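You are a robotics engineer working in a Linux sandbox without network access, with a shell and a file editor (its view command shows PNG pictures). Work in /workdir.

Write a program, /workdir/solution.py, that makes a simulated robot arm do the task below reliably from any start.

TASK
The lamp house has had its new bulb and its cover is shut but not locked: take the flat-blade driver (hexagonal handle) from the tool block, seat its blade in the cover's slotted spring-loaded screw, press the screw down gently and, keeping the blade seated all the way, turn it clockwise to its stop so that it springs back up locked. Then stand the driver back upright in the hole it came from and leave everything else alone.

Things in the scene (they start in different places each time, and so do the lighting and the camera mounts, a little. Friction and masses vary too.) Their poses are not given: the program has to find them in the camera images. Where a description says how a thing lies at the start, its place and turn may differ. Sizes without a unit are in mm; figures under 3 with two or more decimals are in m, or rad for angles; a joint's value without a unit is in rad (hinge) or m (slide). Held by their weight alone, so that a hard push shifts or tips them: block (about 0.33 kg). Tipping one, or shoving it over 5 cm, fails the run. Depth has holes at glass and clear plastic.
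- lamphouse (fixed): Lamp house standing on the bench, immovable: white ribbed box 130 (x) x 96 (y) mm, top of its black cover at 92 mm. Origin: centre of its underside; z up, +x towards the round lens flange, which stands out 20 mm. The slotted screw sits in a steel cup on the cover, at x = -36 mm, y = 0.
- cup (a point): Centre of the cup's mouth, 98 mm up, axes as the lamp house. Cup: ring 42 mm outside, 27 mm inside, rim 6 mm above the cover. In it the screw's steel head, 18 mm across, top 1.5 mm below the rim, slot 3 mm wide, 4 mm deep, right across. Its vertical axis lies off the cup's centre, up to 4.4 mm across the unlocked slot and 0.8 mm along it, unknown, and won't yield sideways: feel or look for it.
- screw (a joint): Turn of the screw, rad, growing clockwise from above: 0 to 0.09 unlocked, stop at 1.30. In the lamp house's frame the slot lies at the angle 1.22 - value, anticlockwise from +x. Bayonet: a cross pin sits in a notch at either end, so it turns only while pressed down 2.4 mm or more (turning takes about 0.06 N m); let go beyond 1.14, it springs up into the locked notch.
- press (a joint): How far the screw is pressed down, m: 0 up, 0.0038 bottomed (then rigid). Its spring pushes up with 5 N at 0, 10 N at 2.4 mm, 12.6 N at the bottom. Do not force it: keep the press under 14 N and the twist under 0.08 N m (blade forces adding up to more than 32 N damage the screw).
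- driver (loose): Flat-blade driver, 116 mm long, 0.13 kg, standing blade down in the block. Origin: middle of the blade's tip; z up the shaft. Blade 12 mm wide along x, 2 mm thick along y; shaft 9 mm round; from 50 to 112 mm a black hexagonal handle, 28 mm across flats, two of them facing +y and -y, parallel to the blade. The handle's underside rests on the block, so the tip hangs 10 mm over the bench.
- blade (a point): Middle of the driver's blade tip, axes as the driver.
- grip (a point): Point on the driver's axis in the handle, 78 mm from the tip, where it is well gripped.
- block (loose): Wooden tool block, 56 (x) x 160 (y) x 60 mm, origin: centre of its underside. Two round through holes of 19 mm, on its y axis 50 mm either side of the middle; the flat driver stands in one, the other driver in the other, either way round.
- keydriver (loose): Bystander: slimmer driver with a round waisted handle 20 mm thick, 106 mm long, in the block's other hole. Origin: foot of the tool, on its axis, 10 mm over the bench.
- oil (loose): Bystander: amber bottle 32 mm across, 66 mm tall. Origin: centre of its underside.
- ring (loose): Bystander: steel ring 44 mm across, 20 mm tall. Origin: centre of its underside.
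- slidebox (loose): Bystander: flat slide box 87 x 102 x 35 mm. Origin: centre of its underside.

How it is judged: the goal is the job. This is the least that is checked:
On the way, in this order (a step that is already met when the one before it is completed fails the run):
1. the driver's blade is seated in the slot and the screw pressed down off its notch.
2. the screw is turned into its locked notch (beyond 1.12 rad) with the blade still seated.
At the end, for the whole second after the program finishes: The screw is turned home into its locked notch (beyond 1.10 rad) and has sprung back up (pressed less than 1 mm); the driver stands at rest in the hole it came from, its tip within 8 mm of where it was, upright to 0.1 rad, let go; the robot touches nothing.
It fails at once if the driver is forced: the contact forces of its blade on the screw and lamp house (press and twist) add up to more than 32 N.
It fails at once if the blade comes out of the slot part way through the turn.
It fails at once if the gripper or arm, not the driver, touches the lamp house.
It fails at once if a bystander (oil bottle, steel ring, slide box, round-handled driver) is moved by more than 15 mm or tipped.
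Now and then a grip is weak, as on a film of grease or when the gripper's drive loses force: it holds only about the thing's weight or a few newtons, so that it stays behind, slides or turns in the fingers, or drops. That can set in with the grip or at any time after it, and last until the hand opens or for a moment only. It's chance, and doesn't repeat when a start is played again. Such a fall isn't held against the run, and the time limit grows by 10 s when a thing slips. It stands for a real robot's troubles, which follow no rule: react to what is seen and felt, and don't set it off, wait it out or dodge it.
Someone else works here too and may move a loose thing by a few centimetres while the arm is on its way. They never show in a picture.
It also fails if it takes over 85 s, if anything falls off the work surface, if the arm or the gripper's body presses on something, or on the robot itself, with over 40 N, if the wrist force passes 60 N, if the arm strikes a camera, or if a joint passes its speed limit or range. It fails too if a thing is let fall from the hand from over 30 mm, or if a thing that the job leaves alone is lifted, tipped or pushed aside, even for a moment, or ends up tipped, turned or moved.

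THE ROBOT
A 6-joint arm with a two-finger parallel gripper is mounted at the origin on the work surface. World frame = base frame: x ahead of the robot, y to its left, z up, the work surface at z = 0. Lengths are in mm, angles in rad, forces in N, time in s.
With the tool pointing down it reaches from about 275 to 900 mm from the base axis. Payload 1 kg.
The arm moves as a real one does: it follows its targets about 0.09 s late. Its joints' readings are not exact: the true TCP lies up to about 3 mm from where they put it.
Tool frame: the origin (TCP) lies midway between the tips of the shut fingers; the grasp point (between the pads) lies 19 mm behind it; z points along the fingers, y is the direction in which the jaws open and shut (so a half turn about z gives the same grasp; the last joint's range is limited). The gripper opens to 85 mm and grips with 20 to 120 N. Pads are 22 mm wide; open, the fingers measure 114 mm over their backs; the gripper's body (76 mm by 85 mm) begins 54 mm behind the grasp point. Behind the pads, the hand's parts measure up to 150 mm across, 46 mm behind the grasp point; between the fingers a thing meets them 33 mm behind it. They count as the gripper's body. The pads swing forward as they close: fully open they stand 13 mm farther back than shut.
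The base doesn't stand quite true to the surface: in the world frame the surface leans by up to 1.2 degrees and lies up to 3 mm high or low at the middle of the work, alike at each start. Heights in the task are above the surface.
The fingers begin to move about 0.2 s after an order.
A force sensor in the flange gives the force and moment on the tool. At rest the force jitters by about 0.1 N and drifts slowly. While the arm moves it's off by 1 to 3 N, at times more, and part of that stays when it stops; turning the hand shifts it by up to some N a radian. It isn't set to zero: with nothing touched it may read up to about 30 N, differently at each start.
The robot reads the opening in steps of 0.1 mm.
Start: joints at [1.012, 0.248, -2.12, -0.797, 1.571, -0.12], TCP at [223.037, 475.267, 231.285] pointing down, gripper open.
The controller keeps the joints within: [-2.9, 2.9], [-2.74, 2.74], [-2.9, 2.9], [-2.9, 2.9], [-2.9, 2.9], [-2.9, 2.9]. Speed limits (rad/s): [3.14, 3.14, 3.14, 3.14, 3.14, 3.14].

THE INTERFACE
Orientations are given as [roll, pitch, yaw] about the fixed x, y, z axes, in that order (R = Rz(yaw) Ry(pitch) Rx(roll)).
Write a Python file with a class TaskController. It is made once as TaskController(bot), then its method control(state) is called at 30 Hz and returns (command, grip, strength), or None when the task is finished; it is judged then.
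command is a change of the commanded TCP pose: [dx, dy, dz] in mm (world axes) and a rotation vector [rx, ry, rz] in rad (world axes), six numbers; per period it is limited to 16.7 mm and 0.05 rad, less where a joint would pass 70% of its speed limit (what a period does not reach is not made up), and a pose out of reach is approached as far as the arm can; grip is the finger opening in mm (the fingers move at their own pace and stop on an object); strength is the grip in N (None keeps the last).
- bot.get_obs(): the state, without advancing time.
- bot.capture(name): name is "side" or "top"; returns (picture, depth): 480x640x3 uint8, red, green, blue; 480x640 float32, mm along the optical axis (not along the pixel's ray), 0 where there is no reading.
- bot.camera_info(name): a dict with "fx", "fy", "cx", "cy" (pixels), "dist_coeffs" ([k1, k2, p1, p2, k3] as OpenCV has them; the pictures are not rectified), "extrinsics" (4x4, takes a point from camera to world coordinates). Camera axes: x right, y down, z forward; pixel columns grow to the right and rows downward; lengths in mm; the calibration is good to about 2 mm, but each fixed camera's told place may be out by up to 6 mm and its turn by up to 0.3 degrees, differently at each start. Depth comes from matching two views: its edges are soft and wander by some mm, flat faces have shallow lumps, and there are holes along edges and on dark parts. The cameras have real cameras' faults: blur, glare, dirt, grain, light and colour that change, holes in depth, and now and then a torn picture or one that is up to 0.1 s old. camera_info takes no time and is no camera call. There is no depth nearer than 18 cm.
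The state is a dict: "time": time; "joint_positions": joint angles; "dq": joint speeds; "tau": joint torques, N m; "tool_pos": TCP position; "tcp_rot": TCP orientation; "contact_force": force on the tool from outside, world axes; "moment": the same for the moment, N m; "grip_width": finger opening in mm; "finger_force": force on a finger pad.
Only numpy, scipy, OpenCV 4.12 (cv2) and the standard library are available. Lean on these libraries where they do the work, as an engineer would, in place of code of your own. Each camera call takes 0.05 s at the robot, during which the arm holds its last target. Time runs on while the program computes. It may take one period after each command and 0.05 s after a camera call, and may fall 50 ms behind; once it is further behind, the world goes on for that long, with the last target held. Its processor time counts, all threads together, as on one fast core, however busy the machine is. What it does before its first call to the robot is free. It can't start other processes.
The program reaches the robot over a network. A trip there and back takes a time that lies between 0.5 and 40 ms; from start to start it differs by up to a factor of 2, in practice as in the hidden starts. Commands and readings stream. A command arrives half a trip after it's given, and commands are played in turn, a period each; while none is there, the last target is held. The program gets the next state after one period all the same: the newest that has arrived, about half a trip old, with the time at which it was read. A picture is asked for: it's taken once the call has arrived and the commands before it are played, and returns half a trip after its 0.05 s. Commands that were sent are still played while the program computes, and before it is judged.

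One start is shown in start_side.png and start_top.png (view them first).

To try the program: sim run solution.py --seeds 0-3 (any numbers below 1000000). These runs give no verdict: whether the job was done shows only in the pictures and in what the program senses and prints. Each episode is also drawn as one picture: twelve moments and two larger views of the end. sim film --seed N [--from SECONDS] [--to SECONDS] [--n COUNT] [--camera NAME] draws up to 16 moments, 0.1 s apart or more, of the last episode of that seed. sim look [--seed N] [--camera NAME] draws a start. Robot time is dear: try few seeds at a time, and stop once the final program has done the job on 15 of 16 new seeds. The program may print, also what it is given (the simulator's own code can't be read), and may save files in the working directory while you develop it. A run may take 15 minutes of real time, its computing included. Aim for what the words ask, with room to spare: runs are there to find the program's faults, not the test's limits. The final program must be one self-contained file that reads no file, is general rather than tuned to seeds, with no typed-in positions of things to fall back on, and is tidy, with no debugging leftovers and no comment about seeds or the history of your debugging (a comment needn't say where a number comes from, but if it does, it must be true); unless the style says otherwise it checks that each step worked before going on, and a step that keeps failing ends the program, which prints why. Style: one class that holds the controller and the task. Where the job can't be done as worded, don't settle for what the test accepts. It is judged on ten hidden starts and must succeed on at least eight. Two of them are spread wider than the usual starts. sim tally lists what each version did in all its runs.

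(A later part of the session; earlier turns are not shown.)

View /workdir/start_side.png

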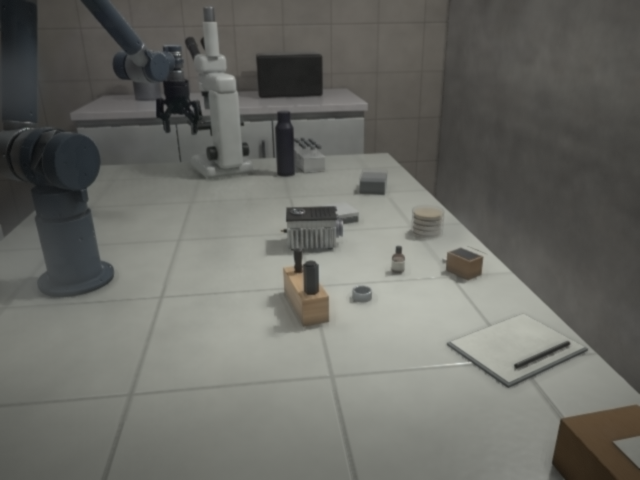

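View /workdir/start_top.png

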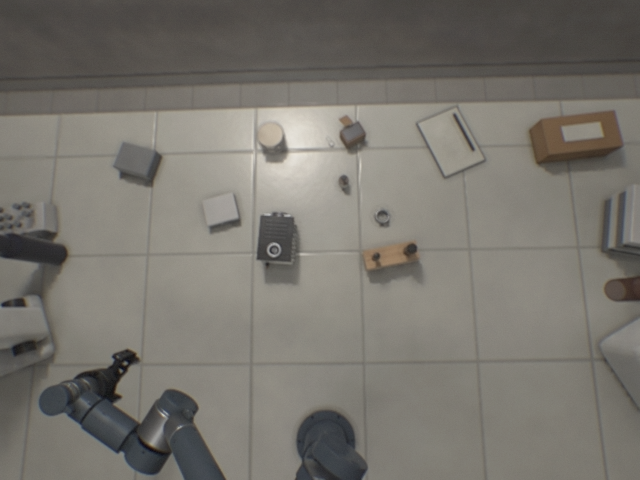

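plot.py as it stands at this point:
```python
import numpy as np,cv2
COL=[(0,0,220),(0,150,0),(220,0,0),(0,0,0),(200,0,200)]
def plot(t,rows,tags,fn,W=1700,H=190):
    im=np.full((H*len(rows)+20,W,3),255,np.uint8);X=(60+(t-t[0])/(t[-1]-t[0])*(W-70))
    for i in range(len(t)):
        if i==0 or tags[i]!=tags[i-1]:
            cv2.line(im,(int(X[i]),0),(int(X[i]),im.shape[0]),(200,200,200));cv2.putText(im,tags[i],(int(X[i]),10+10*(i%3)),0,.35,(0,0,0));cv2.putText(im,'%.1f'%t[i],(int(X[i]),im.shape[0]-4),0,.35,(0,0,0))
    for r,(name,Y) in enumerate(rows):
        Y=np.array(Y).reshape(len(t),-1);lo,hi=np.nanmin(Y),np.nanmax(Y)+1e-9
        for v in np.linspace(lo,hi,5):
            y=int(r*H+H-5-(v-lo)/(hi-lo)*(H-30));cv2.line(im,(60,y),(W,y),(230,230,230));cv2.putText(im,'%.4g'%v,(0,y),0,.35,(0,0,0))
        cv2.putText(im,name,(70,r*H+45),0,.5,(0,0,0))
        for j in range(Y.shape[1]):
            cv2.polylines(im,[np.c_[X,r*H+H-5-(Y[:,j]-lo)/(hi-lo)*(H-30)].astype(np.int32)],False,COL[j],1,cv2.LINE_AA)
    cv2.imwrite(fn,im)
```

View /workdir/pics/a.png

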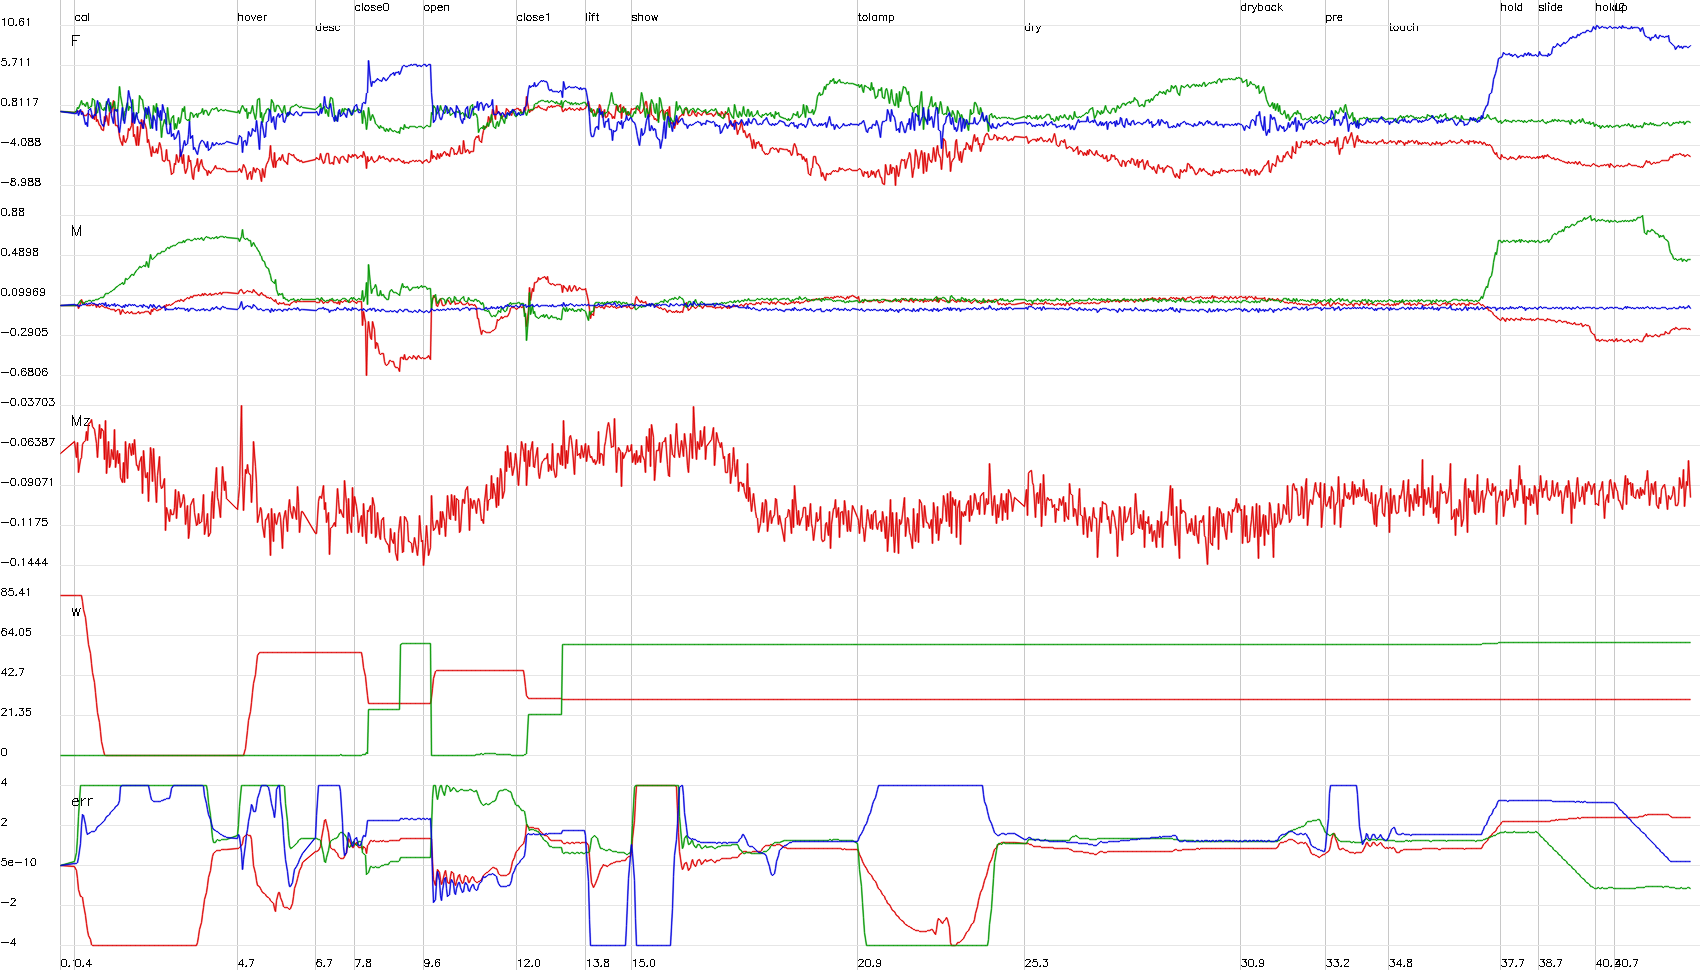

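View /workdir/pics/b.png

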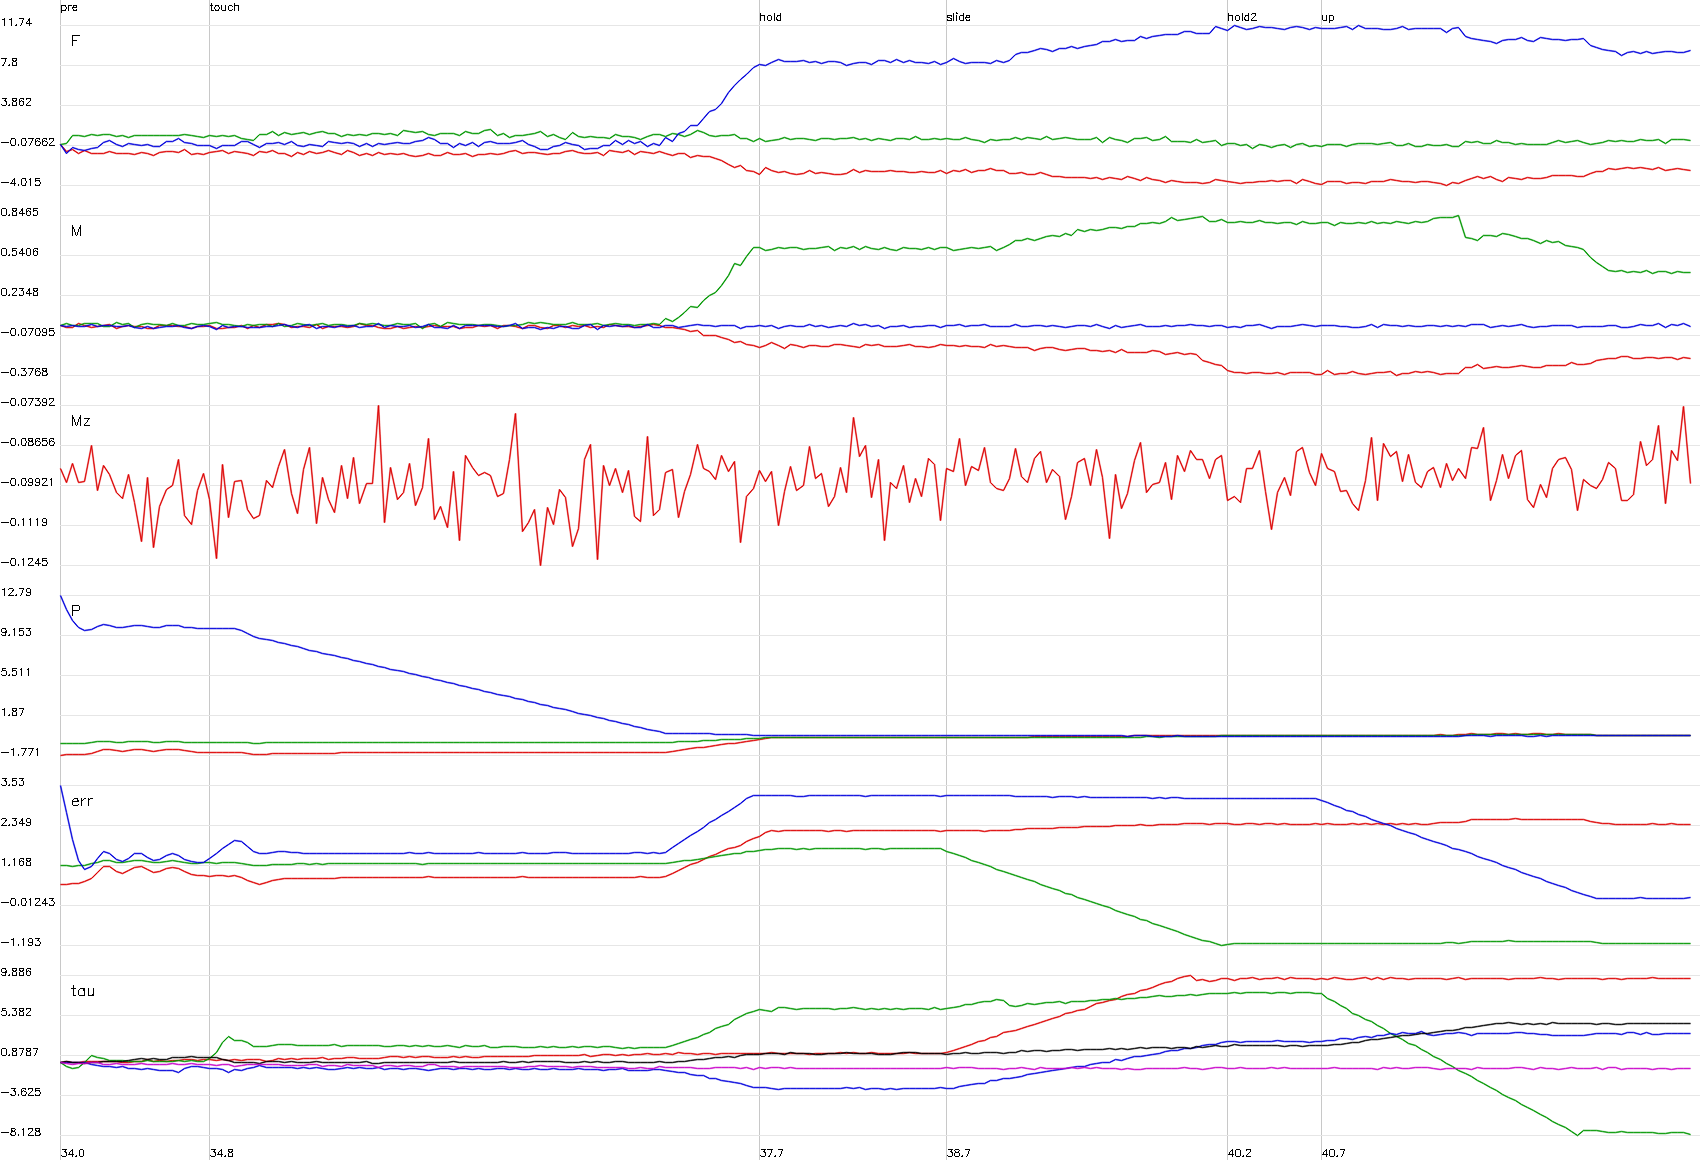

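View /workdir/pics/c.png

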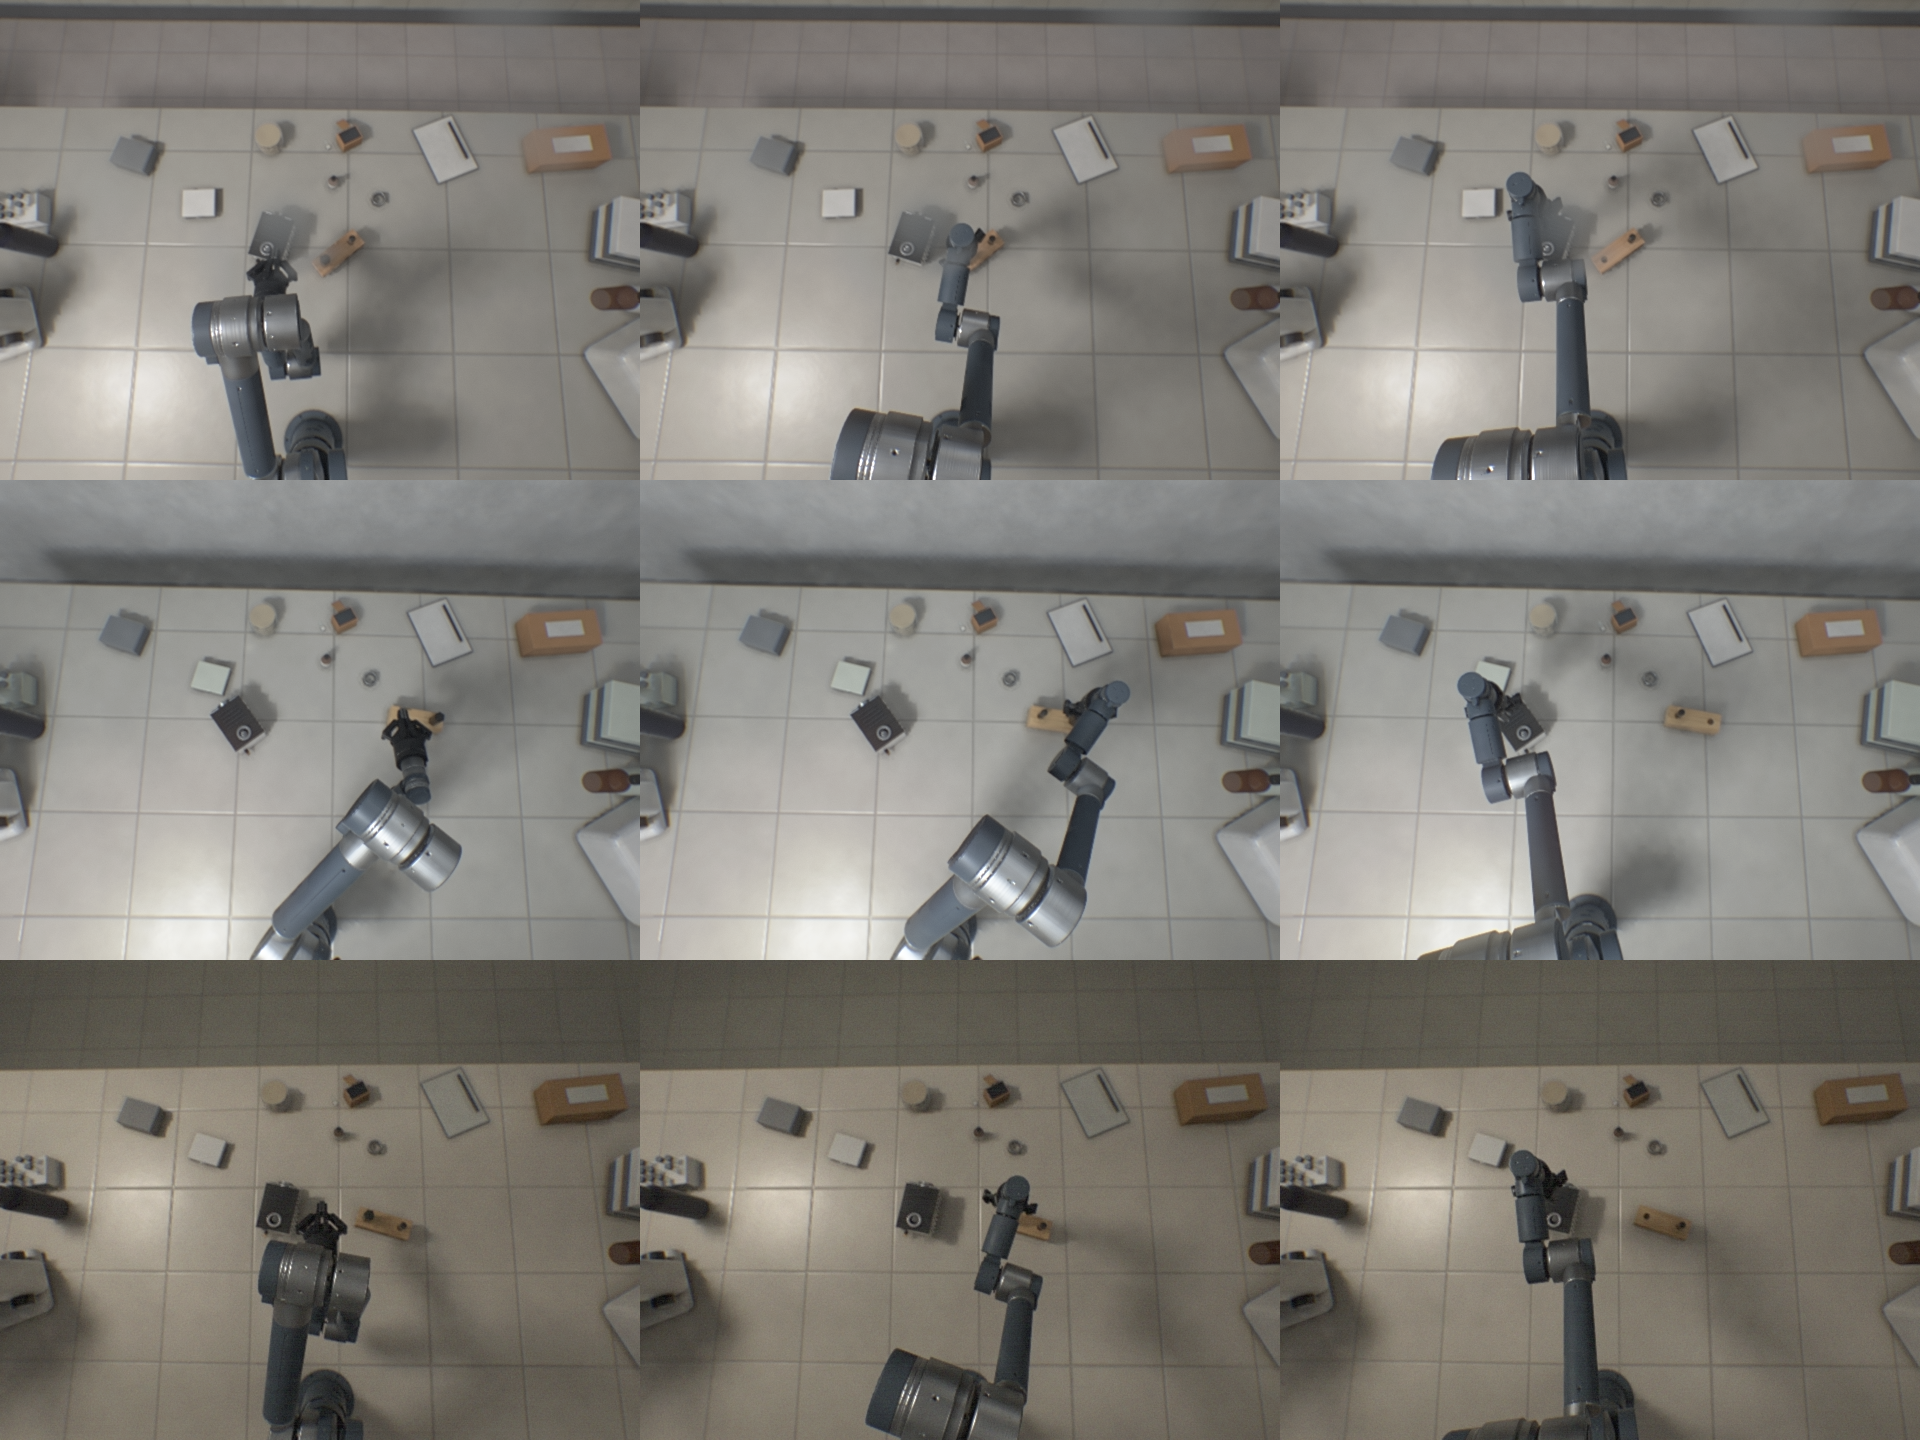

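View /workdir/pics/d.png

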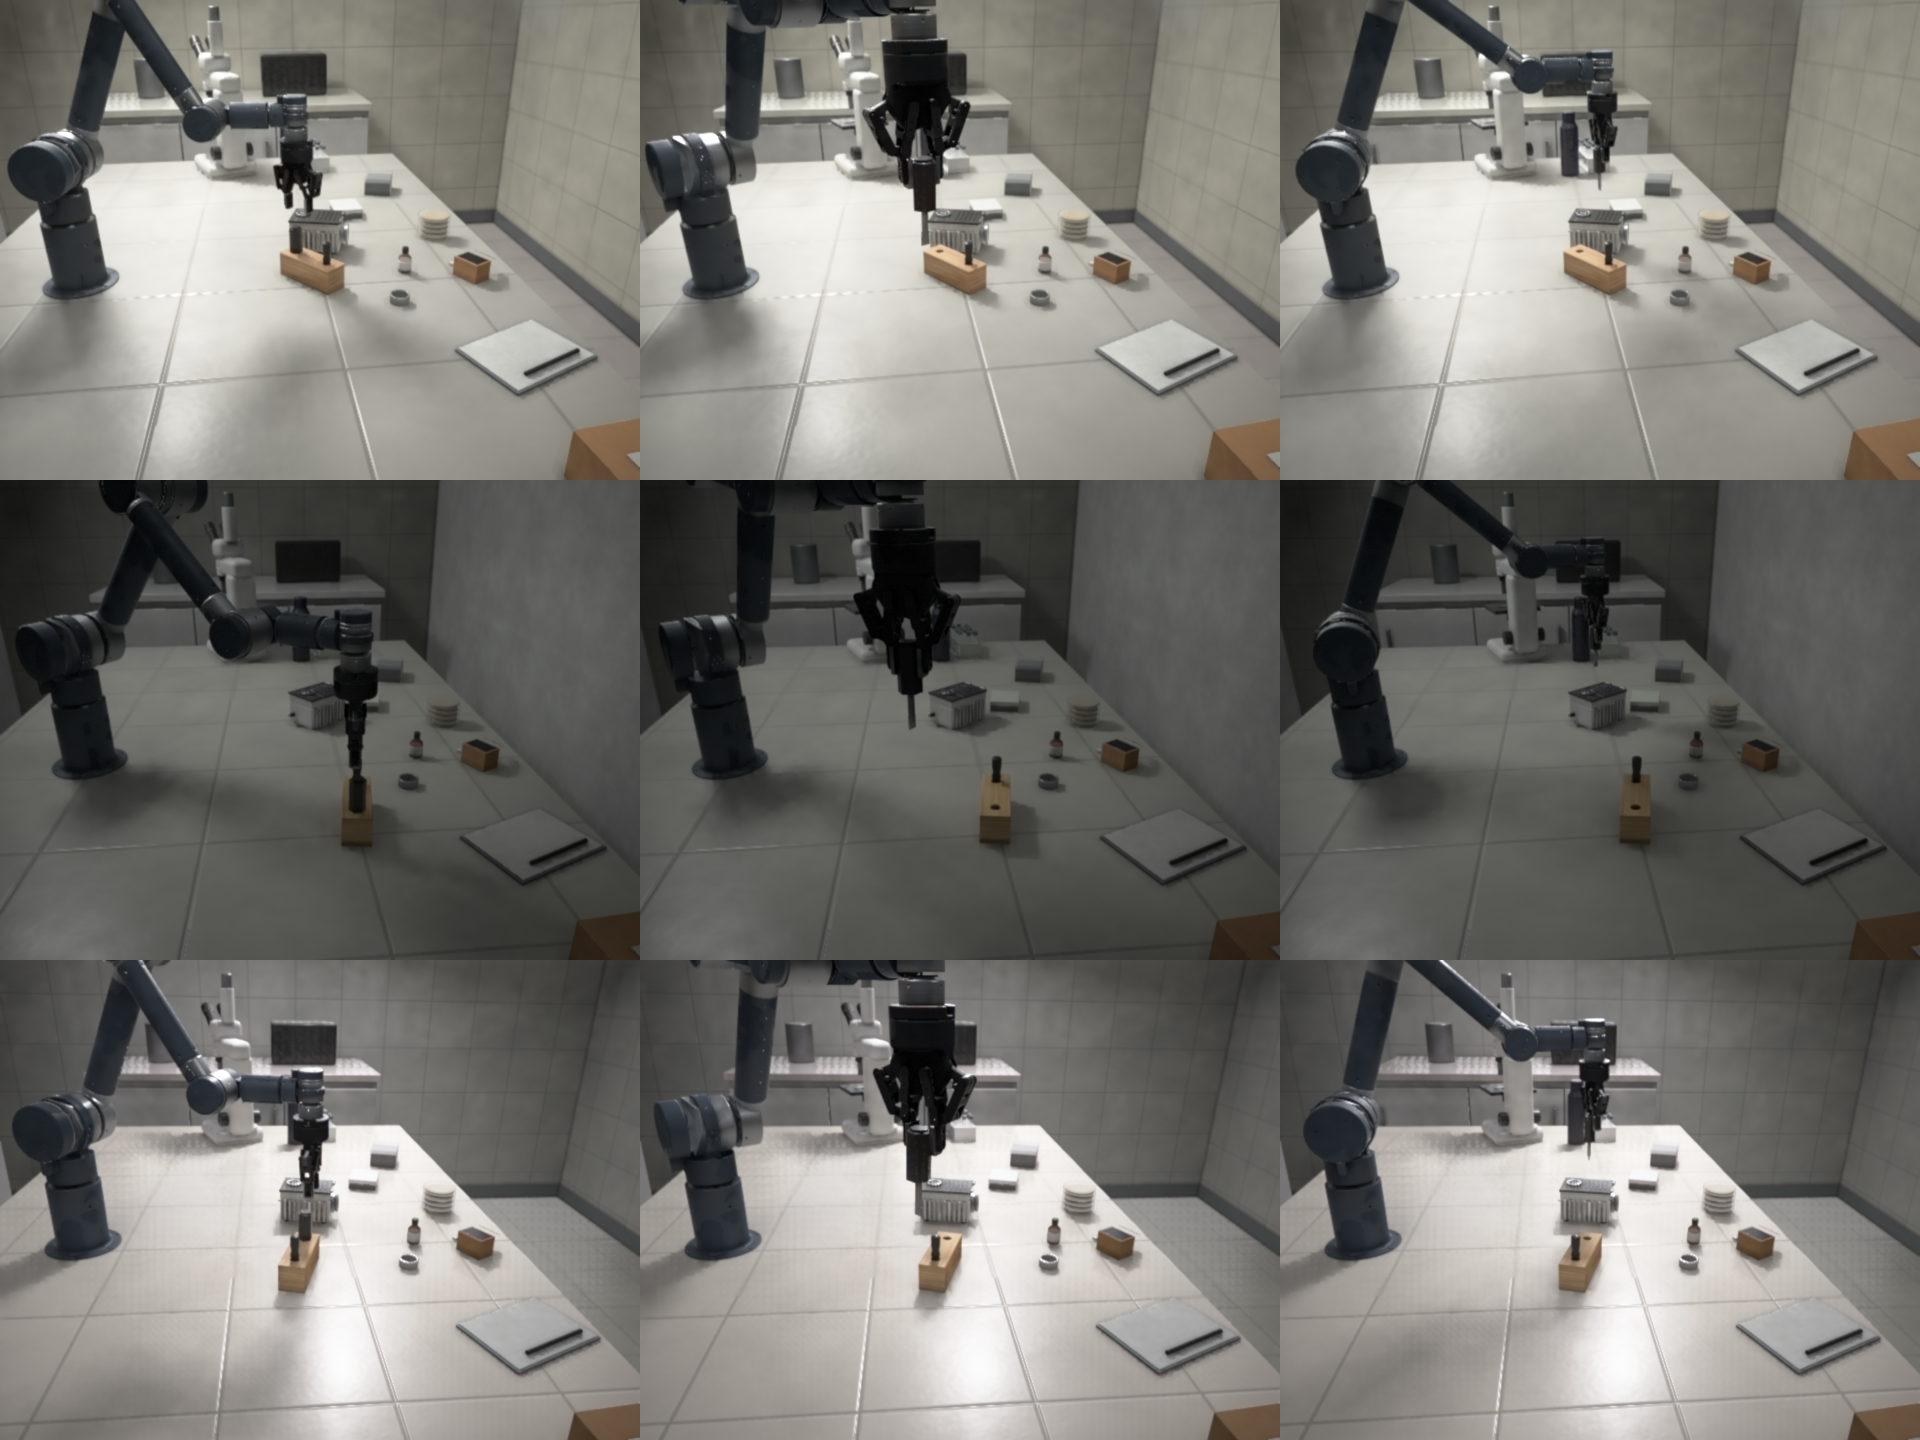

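```bash
cd /workdir; cat > v4.py <<'E'
import pickle,numpy as np,cv2,sys
from plot import plot
for k,fn in ((0,'a'),(2,'b')):
    log,pics=pickle.load(open(f'data/e1_{k}.pkl','rb'))
    g=lambda k:np.array([l[1][k] for l in log]);tags=[l[0] for l in log];t=g('time');F=g('contact_force');M=g('moment');P=g('tool_pos');C=np.array([l[2] for l in log]);Q=g('joint_positions')
    i=tags.index('pre')+25;s=slice(i,None)
    plot(t[s],[('F',F[s]-F[i]),('M',M[s]-M[i]),('q mrad',1000*(Q[s]-Q[-1])[:,:5]),('P',np.clip(P[s]-P[-1],-4,4)),('err',P[s]-C[s]),('tau',(g('tau')[s]-g('tau')[i])[:,:5])],tags[s],f'pics/{fn}.png')
log,pics=pickle.load(open(f'data/e1_1.pkl','rb'))
g=lambda k:np.array([l[1][k] for l in log]);tags=[l[0] for l in log];t=g('time');F=g('contact_force');M=g('moment');P=g('tool_pos');C=np.array([l[2] for l in log]);Q=g('joint_positions')
i=tags.index('close0')-5;s=slice(i,tags.index('lift')+10)
plot(t[s],[('F',F[s]-F[i]),('M',M[s]-M[i]),('q mrad',np.clip(1000*(Q[s]-Q[i])[:,:5],-15,15)),('err',np.clip(P[s]-C[s],-5,5)),('tau',(g('tau')[s]-g('tau')[i])[:,:5])],tags[s],f'pics/c.png')
ims=[]
for k in range(3):
    log,pics=pickle.load(open(f'data/e1_{k}.pkl','rb'))
    r=[]
    for j in range(3):
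        im=np.mean([f[0] for f in pics['show%d'%j][1]],0)[150:270,245:315];d=pics['show%d'%j][1][0][1][150:270,245:315]
        im=np.clip(im/np.percentile(im,98)*255,0,255).astype(np.uint8)
        dc=cv2.applyColorMap(np.clip((d-620)*255/150,0,255).astype(np.uint8),cv2.COLORMAP_TURBO);dc[d==0]=0
        r+=[cv2.resize(im[...,::-1],None,fx=4,fy=4,interpolation=cv2.INTER_CUBIC),cv2.resize(dc,None,fx=4,fy=4,interpolation=0)]
        print(k,j,pics['show%d'%j][2]['tcp_rot'])
    ims.append(np.hstack(r))
cv2.imwrite('pics/d.png',np.vstack(ims))
E
python3 v4.py
```

View /workdir/pics/a.png

View /workdir/pics/b.png

View /workdir/pics/c.png

View /workdir/pics/d.png

```text
0 0 [-3.13938111  0.00592984  1.94535417]
0 1 [-3.13945078  0.00595752  0.90036105]
0 2 [-3.13977856  0.00634621 -0.14613982]
1 0 [ 3.14128567 -0.00639088  1.09543904]
1 1 [-3.14127258 -0.00635636  0.04912539]
1 2 [ 3.14083131 -0.00615863 -0.99817723]
2 0 [-3.13751277 -0.01376465  0.95974218]
2 1 [-3.13690589 -0.01394141 -0.08650588]
2 2 [-3.13783739 -0.01411221 -1.13377713]
```

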